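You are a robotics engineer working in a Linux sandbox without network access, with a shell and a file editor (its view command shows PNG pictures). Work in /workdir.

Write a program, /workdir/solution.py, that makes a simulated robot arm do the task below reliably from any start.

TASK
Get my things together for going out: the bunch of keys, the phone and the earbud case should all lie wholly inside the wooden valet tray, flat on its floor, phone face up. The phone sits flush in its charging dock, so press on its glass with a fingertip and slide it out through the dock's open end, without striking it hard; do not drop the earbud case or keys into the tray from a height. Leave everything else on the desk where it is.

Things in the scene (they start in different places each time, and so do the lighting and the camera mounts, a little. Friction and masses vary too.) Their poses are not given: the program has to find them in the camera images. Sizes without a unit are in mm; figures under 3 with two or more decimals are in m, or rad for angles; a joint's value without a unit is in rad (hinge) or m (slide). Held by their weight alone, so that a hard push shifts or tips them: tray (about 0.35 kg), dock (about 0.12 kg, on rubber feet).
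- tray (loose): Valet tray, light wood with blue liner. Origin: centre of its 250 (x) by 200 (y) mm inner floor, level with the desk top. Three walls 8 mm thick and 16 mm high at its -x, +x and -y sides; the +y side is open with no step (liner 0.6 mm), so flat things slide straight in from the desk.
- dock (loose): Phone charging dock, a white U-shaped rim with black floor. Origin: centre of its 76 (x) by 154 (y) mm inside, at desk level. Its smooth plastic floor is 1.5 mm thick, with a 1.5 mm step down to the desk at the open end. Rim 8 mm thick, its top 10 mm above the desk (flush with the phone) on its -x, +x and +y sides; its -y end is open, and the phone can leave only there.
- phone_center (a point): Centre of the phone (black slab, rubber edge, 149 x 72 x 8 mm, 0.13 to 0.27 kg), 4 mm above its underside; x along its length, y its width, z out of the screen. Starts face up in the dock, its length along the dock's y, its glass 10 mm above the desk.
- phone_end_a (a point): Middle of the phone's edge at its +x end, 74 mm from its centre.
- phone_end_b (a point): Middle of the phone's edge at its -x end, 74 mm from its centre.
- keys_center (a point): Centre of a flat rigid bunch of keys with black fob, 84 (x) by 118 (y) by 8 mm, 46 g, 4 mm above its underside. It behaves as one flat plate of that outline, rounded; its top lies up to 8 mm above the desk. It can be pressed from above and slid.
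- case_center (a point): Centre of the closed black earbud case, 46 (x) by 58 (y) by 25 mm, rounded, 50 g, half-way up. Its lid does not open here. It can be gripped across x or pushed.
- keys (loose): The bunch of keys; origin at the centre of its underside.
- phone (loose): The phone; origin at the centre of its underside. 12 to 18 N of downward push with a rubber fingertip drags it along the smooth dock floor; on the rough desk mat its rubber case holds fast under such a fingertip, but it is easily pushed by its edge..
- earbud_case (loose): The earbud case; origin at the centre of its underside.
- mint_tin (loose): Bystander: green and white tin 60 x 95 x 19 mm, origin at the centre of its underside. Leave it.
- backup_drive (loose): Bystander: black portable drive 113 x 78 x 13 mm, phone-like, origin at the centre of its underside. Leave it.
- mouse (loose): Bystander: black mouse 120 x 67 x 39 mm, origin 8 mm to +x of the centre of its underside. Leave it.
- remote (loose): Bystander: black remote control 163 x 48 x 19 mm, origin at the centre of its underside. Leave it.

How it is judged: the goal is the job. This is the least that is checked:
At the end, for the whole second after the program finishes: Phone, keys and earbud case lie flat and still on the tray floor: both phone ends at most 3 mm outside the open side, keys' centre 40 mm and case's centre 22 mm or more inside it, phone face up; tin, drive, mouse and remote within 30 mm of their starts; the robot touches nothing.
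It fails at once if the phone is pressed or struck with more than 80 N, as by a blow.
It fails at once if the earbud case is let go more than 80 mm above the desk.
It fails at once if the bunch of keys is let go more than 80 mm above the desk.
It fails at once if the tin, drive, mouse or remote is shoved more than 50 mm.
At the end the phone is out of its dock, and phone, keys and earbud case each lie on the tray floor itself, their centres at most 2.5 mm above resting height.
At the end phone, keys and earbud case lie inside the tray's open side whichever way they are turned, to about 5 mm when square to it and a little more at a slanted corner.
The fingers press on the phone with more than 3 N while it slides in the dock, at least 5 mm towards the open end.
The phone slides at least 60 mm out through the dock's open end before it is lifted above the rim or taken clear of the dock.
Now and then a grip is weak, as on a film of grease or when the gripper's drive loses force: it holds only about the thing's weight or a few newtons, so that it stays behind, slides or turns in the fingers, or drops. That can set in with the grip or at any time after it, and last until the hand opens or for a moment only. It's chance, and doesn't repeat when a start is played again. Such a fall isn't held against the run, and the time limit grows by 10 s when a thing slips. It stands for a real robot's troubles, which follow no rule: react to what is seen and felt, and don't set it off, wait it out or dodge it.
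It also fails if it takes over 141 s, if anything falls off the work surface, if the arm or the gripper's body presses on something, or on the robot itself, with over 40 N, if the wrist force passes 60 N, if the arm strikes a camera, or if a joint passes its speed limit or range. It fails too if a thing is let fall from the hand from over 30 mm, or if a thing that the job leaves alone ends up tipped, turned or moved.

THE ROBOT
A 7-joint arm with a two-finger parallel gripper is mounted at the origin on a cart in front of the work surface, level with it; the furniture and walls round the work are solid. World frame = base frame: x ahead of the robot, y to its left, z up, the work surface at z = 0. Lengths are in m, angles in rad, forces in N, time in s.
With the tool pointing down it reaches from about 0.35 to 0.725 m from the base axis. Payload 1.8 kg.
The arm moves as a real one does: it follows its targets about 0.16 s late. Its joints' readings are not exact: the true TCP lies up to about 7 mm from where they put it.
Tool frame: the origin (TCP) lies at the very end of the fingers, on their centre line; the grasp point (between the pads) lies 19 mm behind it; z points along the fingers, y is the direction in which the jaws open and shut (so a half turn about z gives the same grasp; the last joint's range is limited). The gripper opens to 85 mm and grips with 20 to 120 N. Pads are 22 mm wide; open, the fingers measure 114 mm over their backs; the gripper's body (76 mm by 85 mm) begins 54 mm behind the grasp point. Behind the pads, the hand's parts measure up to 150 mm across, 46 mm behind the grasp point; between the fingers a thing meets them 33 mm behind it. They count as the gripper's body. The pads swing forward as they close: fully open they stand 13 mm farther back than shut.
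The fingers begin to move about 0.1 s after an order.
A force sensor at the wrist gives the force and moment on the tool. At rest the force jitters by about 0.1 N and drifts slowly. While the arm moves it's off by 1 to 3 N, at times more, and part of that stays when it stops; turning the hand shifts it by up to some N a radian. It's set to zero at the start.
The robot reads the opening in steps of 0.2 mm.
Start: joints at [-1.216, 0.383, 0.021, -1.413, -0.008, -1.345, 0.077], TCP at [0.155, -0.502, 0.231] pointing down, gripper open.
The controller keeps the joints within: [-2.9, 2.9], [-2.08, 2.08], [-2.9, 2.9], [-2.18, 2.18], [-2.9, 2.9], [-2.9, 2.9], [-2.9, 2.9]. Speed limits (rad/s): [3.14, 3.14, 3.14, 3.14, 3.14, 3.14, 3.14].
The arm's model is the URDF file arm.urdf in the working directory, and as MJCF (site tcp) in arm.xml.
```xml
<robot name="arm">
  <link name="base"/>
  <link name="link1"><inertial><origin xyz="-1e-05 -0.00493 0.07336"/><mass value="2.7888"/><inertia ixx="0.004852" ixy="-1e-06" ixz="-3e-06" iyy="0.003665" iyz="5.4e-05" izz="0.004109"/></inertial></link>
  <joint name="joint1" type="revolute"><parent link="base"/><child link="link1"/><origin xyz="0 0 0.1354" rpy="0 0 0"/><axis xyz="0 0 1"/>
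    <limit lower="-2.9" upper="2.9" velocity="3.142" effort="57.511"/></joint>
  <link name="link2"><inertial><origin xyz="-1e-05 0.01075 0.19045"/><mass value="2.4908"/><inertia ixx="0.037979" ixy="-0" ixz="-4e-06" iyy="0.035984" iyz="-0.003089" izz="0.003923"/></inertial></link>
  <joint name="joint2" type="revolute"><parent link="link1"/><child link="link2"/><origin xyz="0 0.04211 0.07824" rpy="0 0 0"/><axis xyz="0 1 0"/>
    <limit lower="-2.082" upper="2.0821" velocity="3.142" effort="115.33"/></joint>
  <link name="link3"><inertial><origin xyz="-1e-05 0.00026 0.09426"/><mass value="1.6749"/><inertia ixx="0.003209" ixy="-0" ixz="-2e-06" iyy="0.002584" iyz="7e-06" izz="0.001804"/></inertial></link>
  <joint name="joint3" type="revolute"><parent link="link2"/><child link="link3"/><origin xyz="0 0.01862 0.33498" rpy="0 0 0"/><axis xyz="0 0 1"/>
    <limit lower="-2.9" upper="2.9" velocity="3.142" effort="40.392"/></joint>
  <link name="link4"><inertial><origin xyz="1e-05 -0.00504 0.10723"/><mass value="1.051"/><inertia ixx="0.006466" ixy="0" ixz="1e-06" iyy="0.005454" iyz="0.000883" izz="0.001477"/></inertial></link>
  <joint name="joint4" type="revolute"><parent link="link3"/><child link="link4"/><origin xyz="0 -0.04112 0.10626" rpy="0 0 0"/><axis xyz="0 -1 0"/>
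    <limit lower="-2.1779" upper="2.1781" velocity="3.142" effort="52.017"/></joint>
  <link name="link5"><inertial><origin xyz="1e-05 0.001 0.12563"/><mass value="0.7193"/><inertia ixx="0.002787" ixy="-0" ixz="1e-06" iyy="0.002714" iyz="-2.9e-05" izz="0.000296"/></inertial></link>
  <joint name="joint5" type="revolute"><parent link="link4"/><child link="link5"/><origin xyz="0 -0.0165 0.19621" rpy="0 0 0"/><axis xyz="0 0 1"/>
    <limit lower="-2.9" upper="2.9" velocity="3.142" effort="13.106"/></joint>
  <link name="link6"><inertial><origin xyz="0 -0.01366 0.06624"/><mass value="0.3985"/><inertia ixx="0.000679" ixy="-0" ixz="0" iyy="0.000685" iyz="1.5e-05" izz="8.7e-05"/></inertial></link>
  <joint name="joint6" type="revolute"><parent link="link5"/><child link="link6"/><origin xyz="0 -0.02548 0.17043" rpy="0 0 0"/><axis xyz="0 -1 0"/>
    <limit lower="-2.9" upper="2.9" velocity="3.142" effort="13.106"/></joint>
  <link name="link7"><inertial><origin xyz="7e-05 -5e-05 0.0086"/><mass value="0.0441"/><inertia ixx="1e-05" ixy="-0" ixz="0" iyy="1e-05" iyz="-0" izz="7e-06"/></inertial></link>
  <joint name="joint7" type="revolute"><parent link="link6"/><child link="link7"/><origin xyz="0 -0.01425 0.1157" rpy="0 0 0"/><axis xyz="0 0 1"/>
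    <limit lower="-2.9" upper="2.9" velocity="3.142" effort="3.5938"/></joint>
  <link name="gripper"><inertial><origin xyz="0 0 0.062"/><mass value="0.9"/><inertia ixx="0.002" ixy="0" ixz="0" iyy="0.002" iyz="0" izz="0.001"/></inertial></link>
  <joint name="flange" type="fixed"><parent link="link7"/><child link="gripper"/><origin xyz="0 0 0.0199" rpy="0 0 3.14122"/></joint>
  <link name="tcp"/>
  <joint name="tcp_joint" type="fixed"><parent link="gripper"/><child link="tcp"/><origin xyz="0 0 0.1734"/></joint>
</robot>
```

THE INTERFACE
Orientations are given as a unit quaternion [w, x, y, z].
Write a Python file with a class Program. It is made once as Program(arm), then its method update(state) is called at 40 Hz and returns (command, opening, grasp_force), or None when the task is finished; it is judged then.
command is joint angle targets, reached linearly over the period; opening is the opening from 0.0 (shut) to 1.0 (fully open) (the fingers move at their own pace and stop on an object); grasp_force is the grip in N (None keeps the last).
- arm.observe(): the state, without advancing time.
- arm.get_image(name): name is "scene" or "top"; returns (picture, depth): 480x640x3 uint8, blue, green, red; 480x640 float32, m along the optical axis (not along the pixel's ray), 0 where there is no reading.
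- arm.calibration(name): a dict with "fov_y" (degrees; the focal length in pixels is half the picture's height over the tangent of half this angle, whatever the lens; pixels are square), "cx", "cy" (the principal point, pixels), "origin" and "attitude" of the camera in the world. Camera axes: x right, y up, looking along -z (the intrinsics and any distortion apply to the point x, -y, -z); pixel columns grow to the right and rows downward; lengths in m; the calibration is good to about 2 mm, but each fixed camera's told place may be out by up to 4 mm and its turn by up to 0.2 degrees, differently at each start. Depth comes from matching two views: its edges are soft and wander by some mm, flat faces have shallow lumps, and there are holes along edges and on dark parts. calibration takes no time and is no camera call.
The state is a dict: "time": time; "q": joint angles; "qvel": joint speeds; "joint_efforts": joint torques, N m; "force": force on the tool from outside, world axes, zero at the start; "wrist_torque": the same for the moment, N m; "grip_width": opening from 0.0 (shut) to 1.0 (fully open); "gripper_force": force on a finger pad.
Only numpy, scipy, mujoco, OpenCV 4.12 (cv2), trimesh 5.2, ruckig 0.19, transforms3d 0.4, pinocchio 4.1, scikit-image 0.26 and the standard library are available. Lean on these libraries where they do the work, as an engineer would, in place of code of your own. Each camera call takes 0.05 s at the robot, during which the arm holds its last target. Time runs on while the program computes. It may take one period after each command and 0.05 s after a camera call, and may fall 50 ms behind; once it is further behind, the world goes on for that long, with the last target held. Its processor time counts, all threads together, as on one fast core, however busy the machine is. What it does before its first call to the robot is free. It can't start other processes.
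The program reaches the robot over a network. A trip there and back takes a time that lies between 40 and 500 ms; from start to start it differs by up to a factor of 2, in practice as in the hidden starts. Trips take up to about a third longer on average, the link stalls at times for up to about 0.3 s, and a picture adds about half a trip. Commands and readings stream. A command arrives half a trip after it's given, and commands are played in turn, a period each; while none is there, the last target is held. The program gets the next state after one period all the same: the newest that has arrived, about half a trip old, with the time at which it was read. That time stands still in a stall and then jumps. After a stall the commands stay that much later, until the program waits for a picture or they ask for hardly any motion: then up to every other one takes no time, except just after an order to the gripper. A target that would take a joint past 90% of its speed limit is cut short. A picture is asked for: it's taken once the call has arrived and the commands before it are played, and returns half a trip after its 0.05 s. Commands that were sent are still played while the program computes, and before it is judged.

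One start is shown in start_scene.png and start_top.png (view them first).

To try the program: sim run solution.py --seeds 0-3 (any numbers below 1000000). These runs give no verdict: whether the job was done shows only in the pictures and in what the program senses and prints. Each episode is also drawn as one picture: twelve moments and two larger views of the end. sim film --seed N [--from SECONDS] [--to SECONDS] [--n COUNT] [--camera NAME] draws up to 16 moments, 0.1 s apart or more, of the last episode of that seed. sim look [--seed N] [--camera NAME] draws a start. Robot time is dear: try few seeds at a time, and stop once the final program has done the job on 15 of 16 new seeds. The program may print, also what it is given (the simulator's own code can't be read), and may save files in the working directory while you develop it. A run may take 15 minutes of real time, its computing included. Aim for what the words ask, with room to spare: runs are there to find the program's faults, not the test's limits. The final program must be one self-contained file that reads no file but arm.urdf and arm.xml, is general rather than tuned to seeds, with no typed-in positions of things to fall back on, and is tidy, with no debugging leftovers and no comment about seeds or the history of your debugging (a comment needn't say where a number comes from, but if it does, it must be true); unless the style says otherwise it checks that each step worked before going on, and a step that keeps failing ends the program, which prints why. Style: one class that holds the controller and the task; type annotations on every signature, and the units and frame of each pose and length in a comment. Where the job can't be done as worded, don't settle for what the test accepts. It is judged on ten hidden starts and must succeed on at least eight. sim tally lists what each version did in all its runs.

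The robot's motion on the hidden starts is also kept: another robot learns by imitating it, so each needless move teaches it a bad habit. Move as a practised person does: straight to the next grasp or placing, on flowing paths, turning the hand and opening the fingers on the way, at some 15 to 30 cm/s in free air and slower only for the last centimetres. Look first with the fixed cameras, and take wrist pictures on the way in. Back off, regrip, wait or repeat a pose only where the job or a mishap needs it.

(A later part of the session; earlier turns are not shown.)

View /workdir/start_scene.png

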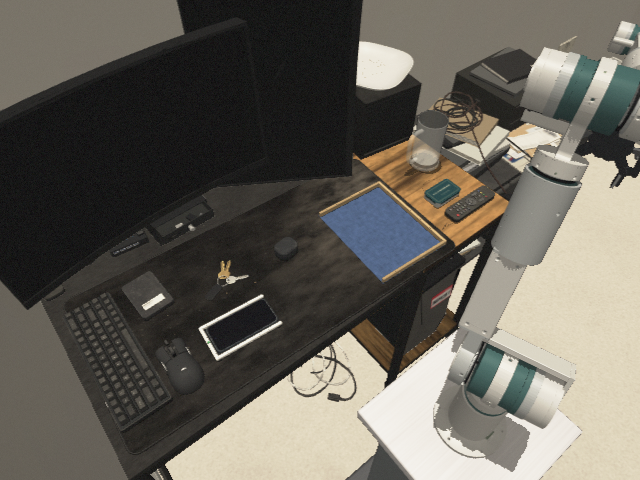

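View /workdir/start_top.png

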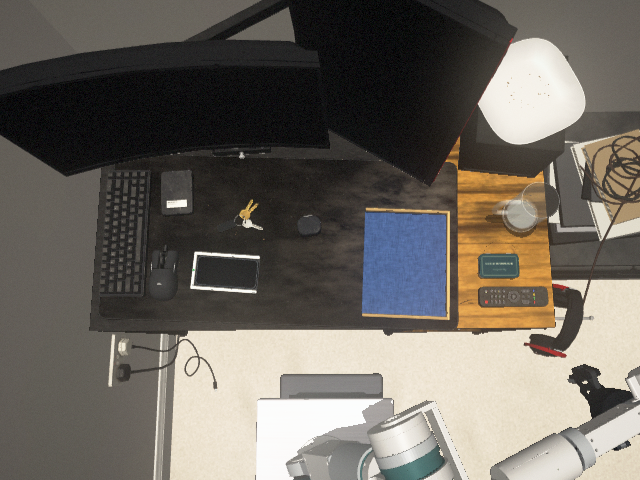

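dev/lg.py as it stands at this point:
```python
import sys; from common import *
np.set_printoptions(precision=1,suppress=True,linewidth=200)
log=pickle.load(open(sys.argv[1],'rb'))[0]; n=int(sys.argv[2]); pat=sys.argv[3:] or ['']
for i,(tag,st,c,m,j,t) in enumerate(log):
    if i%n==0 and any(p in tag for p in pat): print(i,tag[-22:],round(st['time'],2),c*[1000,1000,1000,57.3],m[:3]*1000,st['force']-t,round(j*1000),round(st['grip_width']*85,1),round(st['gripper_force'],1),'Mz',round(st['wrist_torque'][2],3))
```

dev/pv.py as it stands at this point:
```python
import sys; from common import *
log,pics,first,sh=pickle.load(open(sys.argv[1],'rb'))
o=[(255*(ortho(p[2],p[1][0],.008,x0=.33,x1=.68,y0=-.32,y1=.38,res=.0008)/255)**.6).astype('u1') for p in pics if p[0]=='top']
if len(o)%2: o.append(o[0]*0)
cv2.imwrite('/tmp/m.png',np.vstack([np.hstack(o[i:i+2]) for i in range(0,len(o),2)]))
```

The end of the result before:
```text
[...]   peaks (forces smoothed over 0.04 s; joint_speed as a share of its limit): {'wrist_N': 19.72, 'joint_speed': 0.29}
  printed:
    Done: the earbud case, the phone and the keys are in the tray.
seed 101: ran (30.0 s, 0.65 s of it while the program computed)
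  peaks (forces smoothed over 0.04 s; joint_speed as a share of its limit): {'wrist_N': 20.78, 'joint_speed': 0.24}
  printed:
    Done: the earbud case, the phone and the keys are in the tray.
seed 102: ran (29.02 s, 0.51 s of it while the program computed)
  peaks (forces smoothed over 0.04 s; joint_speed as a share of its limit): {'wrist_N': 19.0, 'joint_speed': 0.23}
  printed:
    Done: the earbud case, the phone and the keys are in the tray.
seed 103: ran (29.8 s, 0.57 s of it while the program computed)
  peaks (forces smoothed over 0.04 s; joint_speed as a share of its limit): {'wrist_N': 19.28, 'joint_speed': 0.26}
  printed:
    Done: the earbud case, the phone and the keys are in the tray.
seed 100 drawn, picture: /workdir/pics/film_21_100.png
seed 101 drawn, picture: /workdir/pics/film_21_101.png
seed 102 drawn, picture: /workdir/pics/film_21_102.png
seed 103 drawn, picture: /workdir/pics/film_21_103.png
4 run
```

```bash
cd /workdir; cat > dev/ends.py <<'E'
import sys,glob,cv2,numpy as np
o=[]
for s in sys.argv[1:]:
    f=sorted(glob.glob(f'pics/film_*_{s}.png'),key=lambda f:int(f.split('_')[1]))[-1]
    t=cv2.resize((255*(cv2.imread(f)[815:1000,110:540]/255)**.7).astype('u1'),None,fx=2.2,fy=2.2,interpolation=cv2.INTER_CUBIC); cv2.putText(t,s,(5,25),0,.8,(0,255,255),2); o.append(t)
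cv2.imwrite('/tmp/m.png',np.vstack([np.hstack(o[i:i+2]) for i in range(0,len(o),2)]))
E
python dev/ends.py 100 101 102 103; sim tally | tail -3
```

View /tmp/m.png

```text
version 9, dev/drop.py: 1 runs, on seeds 14; peak wrist force 19 N, highest fall 10 mm, largest shift of a thing to be left alone 0 mm
version 10, dev/drop.py: 1 runs, on seeds 17; peak wrist force 6 N, highest fall 14 mm, largest shift of a thing to be left alone 0 mm
version 11, solution.py as it stands: 4 runs, on seeds 100-103; peak wrist force 21 N, highest fall 0 mm, largest shift of a thing to be left alone 0 mm
```

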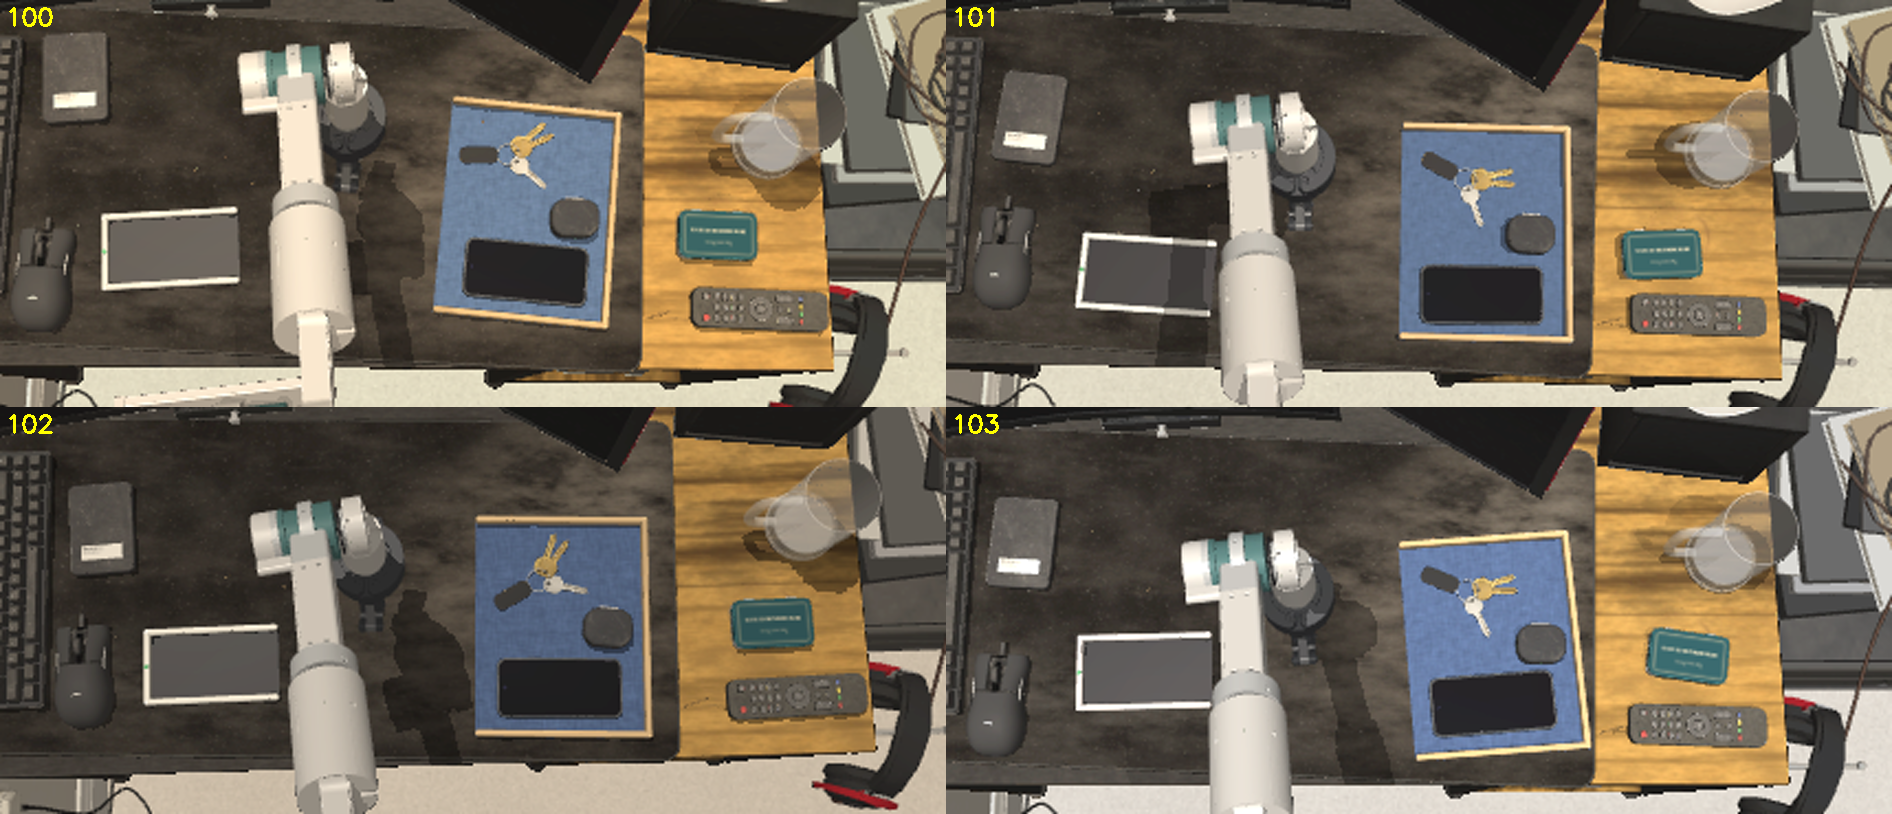

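```bash
cd /workdir; sed -i 's/if s.n<16/if s.n<7/' dev/drop_tail.py; t(){ (cat solution.py dev/wrap.py; echo "DROP_Y=$2; STOP=$3"; cat dev/drop_tail.py) | sed "s#data/run_#data/drop$1_#" > dev/drop.py; sim run dev/drop.py --seeds $1 > /tmp/o_$1.txt 2>&1; cat /tmp/o_$1.txt; }
t 20 -0.13 0; python dev/lg.py data/drop20_*.pkl 3 carry_case | sed -n 22,70p
```

```text
seed 20: ran (39.53 s, 1.06 s of it while the program computed)
  peaks (forces smoothed over 0.04 s; joint_speed as a share of its limit): {'wrist_N': 21.18, 'joint_speed': 0.43}
  printed:
    survey 0.0 tray [ 475.8 -190.3    0.3] {'dock': array([-48.7, 399.9,   4.2]), 'keys': array([118.3, 377.5,  23.5]), 'phone': array([-48.7, 399.9,   4.2]), 'case': array([ 97.5, 203.9, -16.8])} desk None
    shift [0.4 0.7 0. ]
       case err [58.7 89.6 69.8] tray moved [-0.  -0.1  0.1]
    Trying again to carry the case.
       case err [-0.5  0.5  1.8] tray moved [-0.  -0.1  0.1]
       phone err [2.1 6.5 1.6] tray moved [-0.   0.   0.1]
       phone err [ 6.2 -1.2  0.5] tray moved [-0.   0.   0.1]
       keys err [1.1 4.9 3.6] tray moved [-0.   0.   0.1]
    Done: the earbud case, the phone and the keys are in the tray.
    end 37.4 tray [ 475.8 -190.3    0.4] {'dock': array([-48.3, 399.9,   4.1]), 'keys': array([57.9, 22.5, 26.2]), 'phone': array([-70.3,  -6.3,   0. ]), 'case': array([ -4.3, -57.3,   1.1])} desk 3.8
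    dock moved [-0.3 -0.2  0.2]
    undock_phone/drag Fz [15.  16.3 18.3 20.  21. ] Fxy max 8.7
    draw_keys/drag Fz [ 8.1  8.6 11.4 13.5 14.4] Fxy max 3.9
    push_phone Fz [-0.9 -0.5  0.1  0.8  1.5] Fxy max 2.4
    carry_case Fz [-2.3 -1.1  0.1  5.8 10.8] Fxy max 4.6
    data/drop20_475_190.pkl
seed 20 drawn, picture: /workdir/pics/film_22_20.png
1 run
189 carry_case 6.33 [530.3 -95.8  31.7 -99.4] [567.3  13.4  12.1] [ 1.2  0.2 -1.4] 0 43.7 23.5 Mz -0.023
192 carry_case 6.38 [ 522.9 -115.1   30.4  -98.2] [566.7  11.7  16.4] [ 1.1  1.3 -0.2] 0 43.7 21.4 Mz -0.036
195 carry_case 6.38 [ 515.6 -134.4   28.3  -97. ] [566.7  11.7  16.4] [ 1.1  1.3 -0.2] 0 43.7 21.4 Mz -0.036
198 carry_case 6.38 [ 508.2 -153.6   25.5  -95.7] [566.7  11.7  16.4] [ 1.1  1.3 -0.2] 0 43.7 21.4 Mz -0.036
201 carry_case 6.61 [ 500.9 -172.8   22.8  -94.5] [560.8 -19.   30.3] [ 2.1  0.8 -0.1] 0 43.7 21.4 Mz -0.011
204 carry_case 6.7 [ 493.8 -191.4   20.1  -93.3] [553.5 -39.3  31.1] [0.2 1.8 0. ] 0 43.7 21.4 Mz -0.02
207 carry_case 6.75 [ 487.7 -207.5   17.8  -92.3] [549.2 -51.3  31.5] [ 0.7  1.  -0.7] 0 43.7 21.4 Mz -0.03
210 carry_case 6.75 [ 482.5 -221.    15.9  -91.4] [549.2 -51.3  31.5] [ 0.7  1.  -0.7] 0 43.7 21.4 Mz -0.03
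213 carry_case 6.83 [ 478.4 -232.    14.2  -90.7] [543.5 -68.3  32.2] [ 0.9 -1.9 -0.4] 0 43.7 21.4 Mz -0.012
216 carry_case 6.98 [ 475.2 -240.3   12.5  -90.2] [536.8 -80.7  31.2] [1.9 2.5 1.2] 0 43.7 21.4 Mz -0.015
219 carry_case 7.02 [ 473.1 -245.9   10.8  -89.8] [533.8 -88.5  30.9] [1.6 3.3 1.9] 0 43.7 21.4 Mz -0.019
222 carry_case 7.05 [ 472.1 -248.3    8.9  -89.7] [ 530.2 -100.3   30.9] [ 0.5 -1.1  2.9] 0 43.7 21.4 Mz -0.005
225 carry_case 7.12 [ 472.1 -248.3    8.   -89.7] [ 523.3 -120.1   29.4] [ 2.5  0.6 -1.6] 0 44.3 8.7 Mz -0.013
228 carry_case 7.29 [ 472.1 -248.3    8.   -89.7] [ 506.6 -162.6   25. ] [ 1.9  1.7 -0.8] 0 50.3 0.1 Mz -0.03
231 carry_case/hold_still 7.37 [ 472.1 -248.3    8.   -89.7] [ 502.1 -181.1   24.4] [ 2.2 -0.2  1.9] 62 39.5 0.8 Mz -0.025
234 carry_case/hold_still 7.45 [ 472.1 -248.3    8.   -89.7] [ 493.5 -198.6   22.1] [ 1.9  1.6 -0.3] 62 27.0 0.0 Mz -0.004
237 carry_case/hold_still 7.53 [ 472.1 -248.3    8.   -89.7] [ 486.  -215.    20.4] [ 2.1  0.1 -0.1] 62 15.9 0.0 Mz -0.009
441 carry_case/hold_still 13.49 [ 530.8 -158.7    8.   -19.9] [ 519.3 -114.6   63.4] [-2.  -2.9  1. ] 72 72.1 0.0 Mz -0.016
444 carry_case 13.53 [ 530.8 -158.7    8.   -19.9] [ 522.2 -124.6   60. ] [-1.7 -1.6  0.4] 0 72.1 0.0 Mz -0.004
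447 carry_case 13.61 [ 530.8 -158.7    8.   -19.9] [ 525.4 -142.2   52.3] [-1.7 -2.5  0.4] 0 72.1 0.0 Mz 0.0
450 carry_case 13.69 [ 530.8 -158.7    8.   -19.9] [ 527.  -155.4   41.3] [-2.9 -2.8 -0.2] 0 72.1 0.0 Mz -0.017
453 carry_case 13.77 [ 530.8 -158.7    8.   -19.9] [ 528.7 -158.2   30.7] [-1.9 -3.  -0.3] 0 72.1 0.0 Mz -0.025
456 carry_case 13.83 [ 530.8 -158.7    8.   -19.9] [ 530.4 -158.9   22.9] [-1.8 -0.6 -1.2] 0 72.1 0.0 Mz -0.009
459 carry_case 13.94 [ 530.8 -158.7    8.   -19.9] [ 532.2 -160.9   15. ] [-2.6 -1.5 -0.7] 0 72.1 0.0 Mz -0.017
462 carry_case 14.02 [ 530.8 -158.7    8.   -19.9] [ 532.1 -160.3   11.9] [-1.8 -1.6 -0.8] 0 72.1 0.0 Mz -0.017
465 carry_case 14.1 [ 530.8 -158.7    8.   -19.9] [ 531.9 -159.8   10.1] [-2.  -1.3 -0.7] 0 61.5 0.0 Mz -0.026
468 carry_case 14.18 [ 530.8 -158.7    8.   -19.9] [ 531.5 -159.7    9.3] [-2.2 -1.6 -0.2] 0 50.5 0.0 Mz 0.007
471 carry_case 14.24 [ 530.8 -158.7    8.8  -19.9] [ 531.7 -159.7    9.4] [-1.9 -2.1 -0.5] 0 44.1 20.2 Mz -0.01
474 carry_case 14.32 [ 530.8 -158.7   11.9  -19.9] [ 531.6 -159.8    9.3] [-2.2 -1.6  4.5] 0 44.1 20.7 Mz -0.011
477 carry_case 14.4 [ 530.7 -158.9   18.   -20.1] [ 531.6 -159.8    9.3] [-2.1 -1.5  3.8] 0 44.1 20.6 Mz -0.02
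480 carry_case 14.44 [ 529.3 -160.9   25.3  -21.6] [ 531.6 -159.8    9.3] [-2.1 -1.3  4.8] 0 44.1 20.7 Mz -0.007
483 carry_case 14.51 [ 526.4 -165.4   30.1  -25.1] [ 531.6 -159.8    9.3] [-2.2 -1.1  5.8] 0 44.1 20.8 Mz -0.015
486 carry_case 14.61 [ 522.4 -171.5   31.9  -29.9] [ 531.6 -159.8    9.3] [-2.2 -1.2  6. ] 0 44.1 20.8 Mz -0.012
489 carry_case 14.68 [ 517.6 -178.9   31.8  -35.6] [ 531.6 -159.8    9.3] [-2.3 -1.3  6. ] 0 44.1 20.8 Mz -0.015
492 carry_case 14.78 [ 512.1 -187.4   30.7  -42.2] [ 531.6 -159.8    9.3] [-2.  -1.4  5.8] 0 44.1 20.8 Mz -0.019
495 carry_case 14.85 [ 506.3 -196.3   28.8  -49.1] [ 530.  -159.1    9.5] [-2.5 -2.1  0.6] 0 44.1 20.3 Mz -0.013
498 carry_case 14.91 [ 500.5 -205.1   26.3  -56. ] [ 526.8 -157.1   11.1] [-3.  -1.  -2.2] 0 44.1 20.3 Mz -0.031
501 carry_case 14.99 [ 494.7 -213.9   23.5  -62.8] [ 525.4 -157.6   17.5] [-2.5 -1.4 -0.9] 0 44.1 20.3 Mz -0.018
504 carry_case 15.07 [ 489.2 -222.4   20.7  -69.4] [ 526.2 -158.3   22.6] [-1.4 -1.1  1.2] 0 44.1 20.3 Mz -0.002
507 carry_case 15.12 [ 484.4 -229.8   18.2  -75.1] [ 525.5 -160.8   25.2] [-3.3 -1.6 -1.8] 0 44.1 20.3 Mz -0.017
510 carry_case 15.16 [ 480.3 -235.9   15.9  -79.9] [ 524.3 -164.7   27.2] [-3.4 -2.3 -0.1] 0 44.1 20.3 Mz -0.003
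513 carry_case 15.23 [ 477.1 -240.9   13.9  -83.8] [ 522.  -171.8   29.2] [-1.1 -2.4 -0.9] 0 44.1 20.3 Mz -0.014
516 carry_case 15.38 [ 474.6 -244.7   12.1  -86.7] [ 512.  -186.8   27.9] [-0.4 -1.2  0.7] 0 44.1 20.3 Mz -0.012
519 carry_case 15.45 [ 472.9 -247.2   10.5  -88.7] [ 506.4 -195.4   26. ] [0.  0.2 0.9] 0 44.1 20.3 Mz 0.004
522 carry_case 15.53 [ 472.2 -248.4    8.9  -89.6] [ 500.8 -204.2   23.7] [-0.6  0.6 -1.1] 0 44.1 20.3 Mz -0.003
525 carry_case 15.53 [ 472.2 -248.4    8.   -89.6] [ 500.8 -204.2   23.7] [-0.6  0.6 -1.1] 0 44.1 20.3 Mz -0.003
528 carry_case 15.58 [ 472.2 -248.4    8.   -89.6] [ 496.5 -211.    22. ] [-0.4 -1.  -1. ] 0 44.1 20.3 Mz -0.005
531 carry_case/hold_still 15.66 [ 472.2 -248.4    8.   -89.6] [ 491.2 -219.7   20. ] [ 1.2 -0.6 -2. ] 62 44.1 20.3 Mz -0.003
534 carry_case/hold_still 15.79 [ 472.2 -248.4    8.   -89.6] [ 482.4 -234.8   17.4] [-0.1 -1.3 -1.4] 62 44.1 20.3 Mz -0.007
```

```bash
cd /workdir; sim run solution.py --seeds 104-109 > /tmp/a.txt 2>&1; grep -v drawn /tmp/a.txt; python dev/ends.py 104 105 106 107 108 109; sim tally | tail -2
```

View /tmp/m.png

```text
seed 104: ran (28.88 s, 0.5 s of it while the program computed)
  peaks (forces smoothed over 0.04 s; joint_speed as a share of its limit): {'wrist_N': 18.82, 'joint_speed': 0.26}
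  printed:
    Done: the earbud case, the phone and the keys are in the tray.
seed 105: ran (31.5 s, 0.58 s of it while the program computed)
  peaks (forces smoothed over 0.04 s; joint_speed as a share of its limit): {'wrist_N': 19.2, 'joint_speed': 0.32}
  printed:
    Done: the earbud case, the phone and the keys are in the tray.
seed 106: ran (33.41 s, 0.55 s of it while the program computed)
  peaks (forces smoothed over 0.04 s; joint_speed as a share of its limit): {'wrist_N': 19.81, 'joint_speed': 0.24}
  printed:
    Done: the earbud case, the phone and the keys are in the tray.
seed 107: ran (29.06 s, 0.48 s of it while the program computed)
  peaks (forces smoothed over 0.04 s; joint_speed as a share of its limit): {'wrist_N': 19.13, 'joint_speed': 0.26}
  printed:
    Done: the earbud case, the phone and the keys are in the tray.
seed 108: ran (28.93 s, 0.5 s of it while the program computed)
  peaks (forces smoothed over 0.04 s; joint_speed as a share of its limit): {'wrist_N': 20.08, 'joint_speed': 0.21}
  printed:
    Done: the earbud case, the phone and the keys are in the tray.
seed 109: ran (29.1 s, 0.58 s of it while the program computed)
  peaks (forces smoothed over 0.04 s; joint_speed as a share of its limit): {'wrist_N': 19.42, 'joint_speed': 0.29}
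  printed:
    Done: the earbud case, the phone and the keys are in the tray.
6 run
version 11, solution.py as it stands: 10 runs, on seeds 100-109; peak wrist force 21 N, highest fall 0 mm, largest shift of a thing to be left alone 0 mm
version 12, dev/drop.py: 1 runs, on seeds 20; peak wrist force 21 N, highest fall 5 mm, largest shift of a thing to be left alone 0 mm
```

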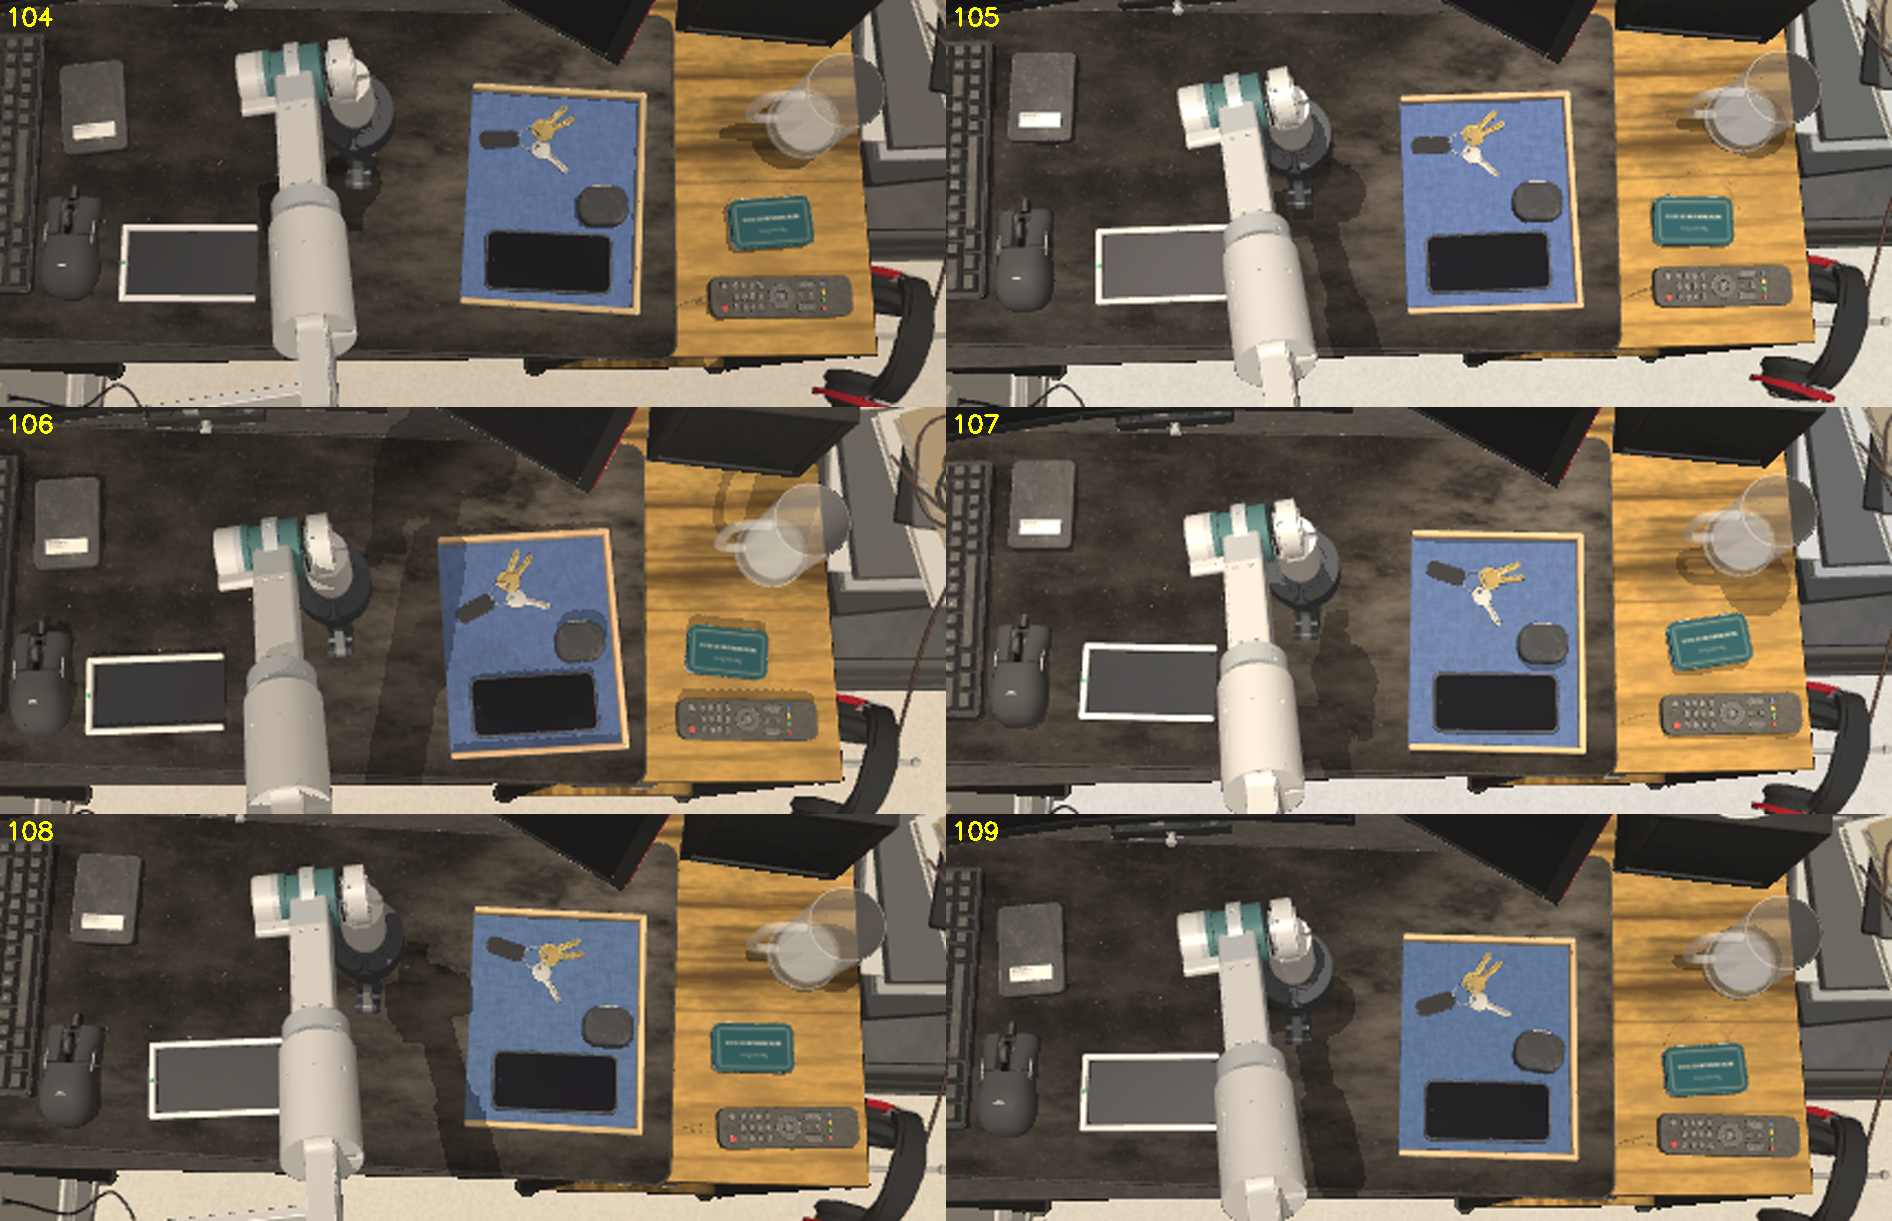

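```bash
cd /workdir; sim run solution.py --seeds 110-115 > /tmp/a.txt 2>&1; grep -v drawn /tmp/a.txt; python dev/ends.py 110 111 112 113 114 115; sim tally | tail -2
```

View /tmp/m.png

```text
seed 110: ran (31.39 s, 0.52 s of it while the program computed)
  peaks (forces smoothed over 0.04 s; joint_speed as a share of its limit): {'wrist_N': 20.2, 'joint_speed': 0.23}
  printed:
    Done: the earbud case, the phone and the keys are in the tray.
seed 111: ran (30.0 s, 0.69 s of it while the program computed)
  peaks (forces smoothed over 0.04 s; joint_speed as a share of its limit): {'wrist_N': 20.02, 'joint_speed': 0.28}
  printed:
    Done: the earbud case, the phone and the keys are in the tray.
seed 112: ran (29.94 s, 0.54 s of it while the program computed)
  peaks (forces smoothed over 0.04 s; joint_speed as a share of its limit): {'wrist_N': 19.31, 'joint_speed': 0.21}
  printed:
    Done: the earbud case, the phone and the keys are in the tray.
seed 113: ran (29.26 s, 0.34 s of it while the program computed)
  peaks (forces smoothed over 0.04 s; joint_speed as a share of its limit): {'wrist_N': 18.66, 'joint_speed': 0.23}
  printed:
    Done: the earbud case, the phone and the keys are in the tray.
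seed 114: ran (32.04 s, 0.53 s of it while the program computed)
  peaks (forces smoothed over 0.04 s; joint_speed as a share of its limit): {'wrist_N': 20.4, 'joint_speed': 0.26}
  printed:
    Done: the earbud case, the phone and the keys are in the tray.
seed 115: ran (29.77 s, 0.44 s of it while the program computed)
  peaks (forces smoothed over 0.04 s; joint_speed as a share of its limit): {'wrist_N': 19.11, 'joint_speed': 0.27}
  printed:
    Done: the earbud case, the phone and the keys are in the tray.
6 run
version 11, solution.py as it stands: 16 runs, on seeds 100-115; peak wrist force 21 N, highest fall 0 mm, largest shift of a thing to be left alone 0 mm
version 12, dev/drop.py: 1 runs, on seeds 20; peak wrist force 21 N, highest fall 5 mm, largest shift of a thing to be left alone 0 mm
```

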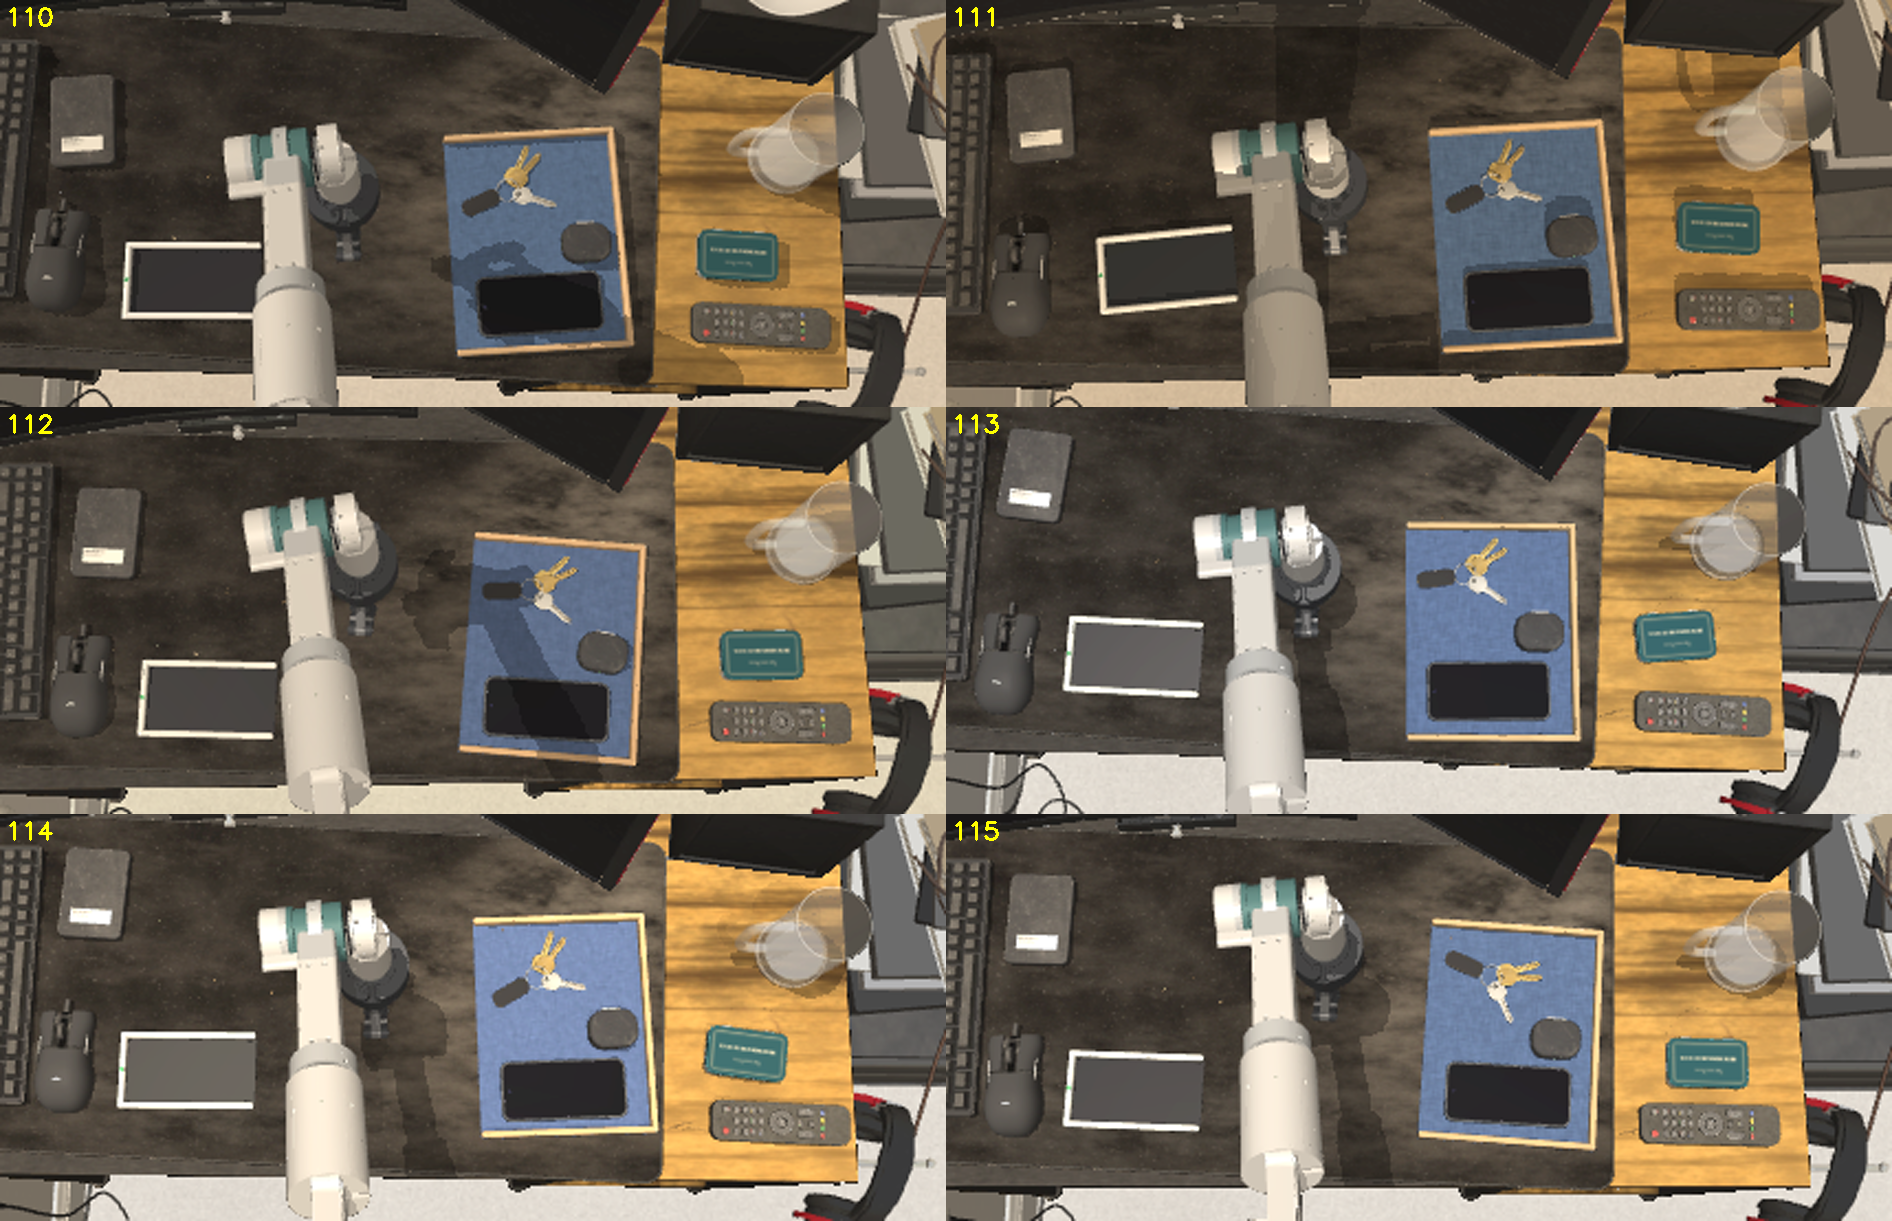

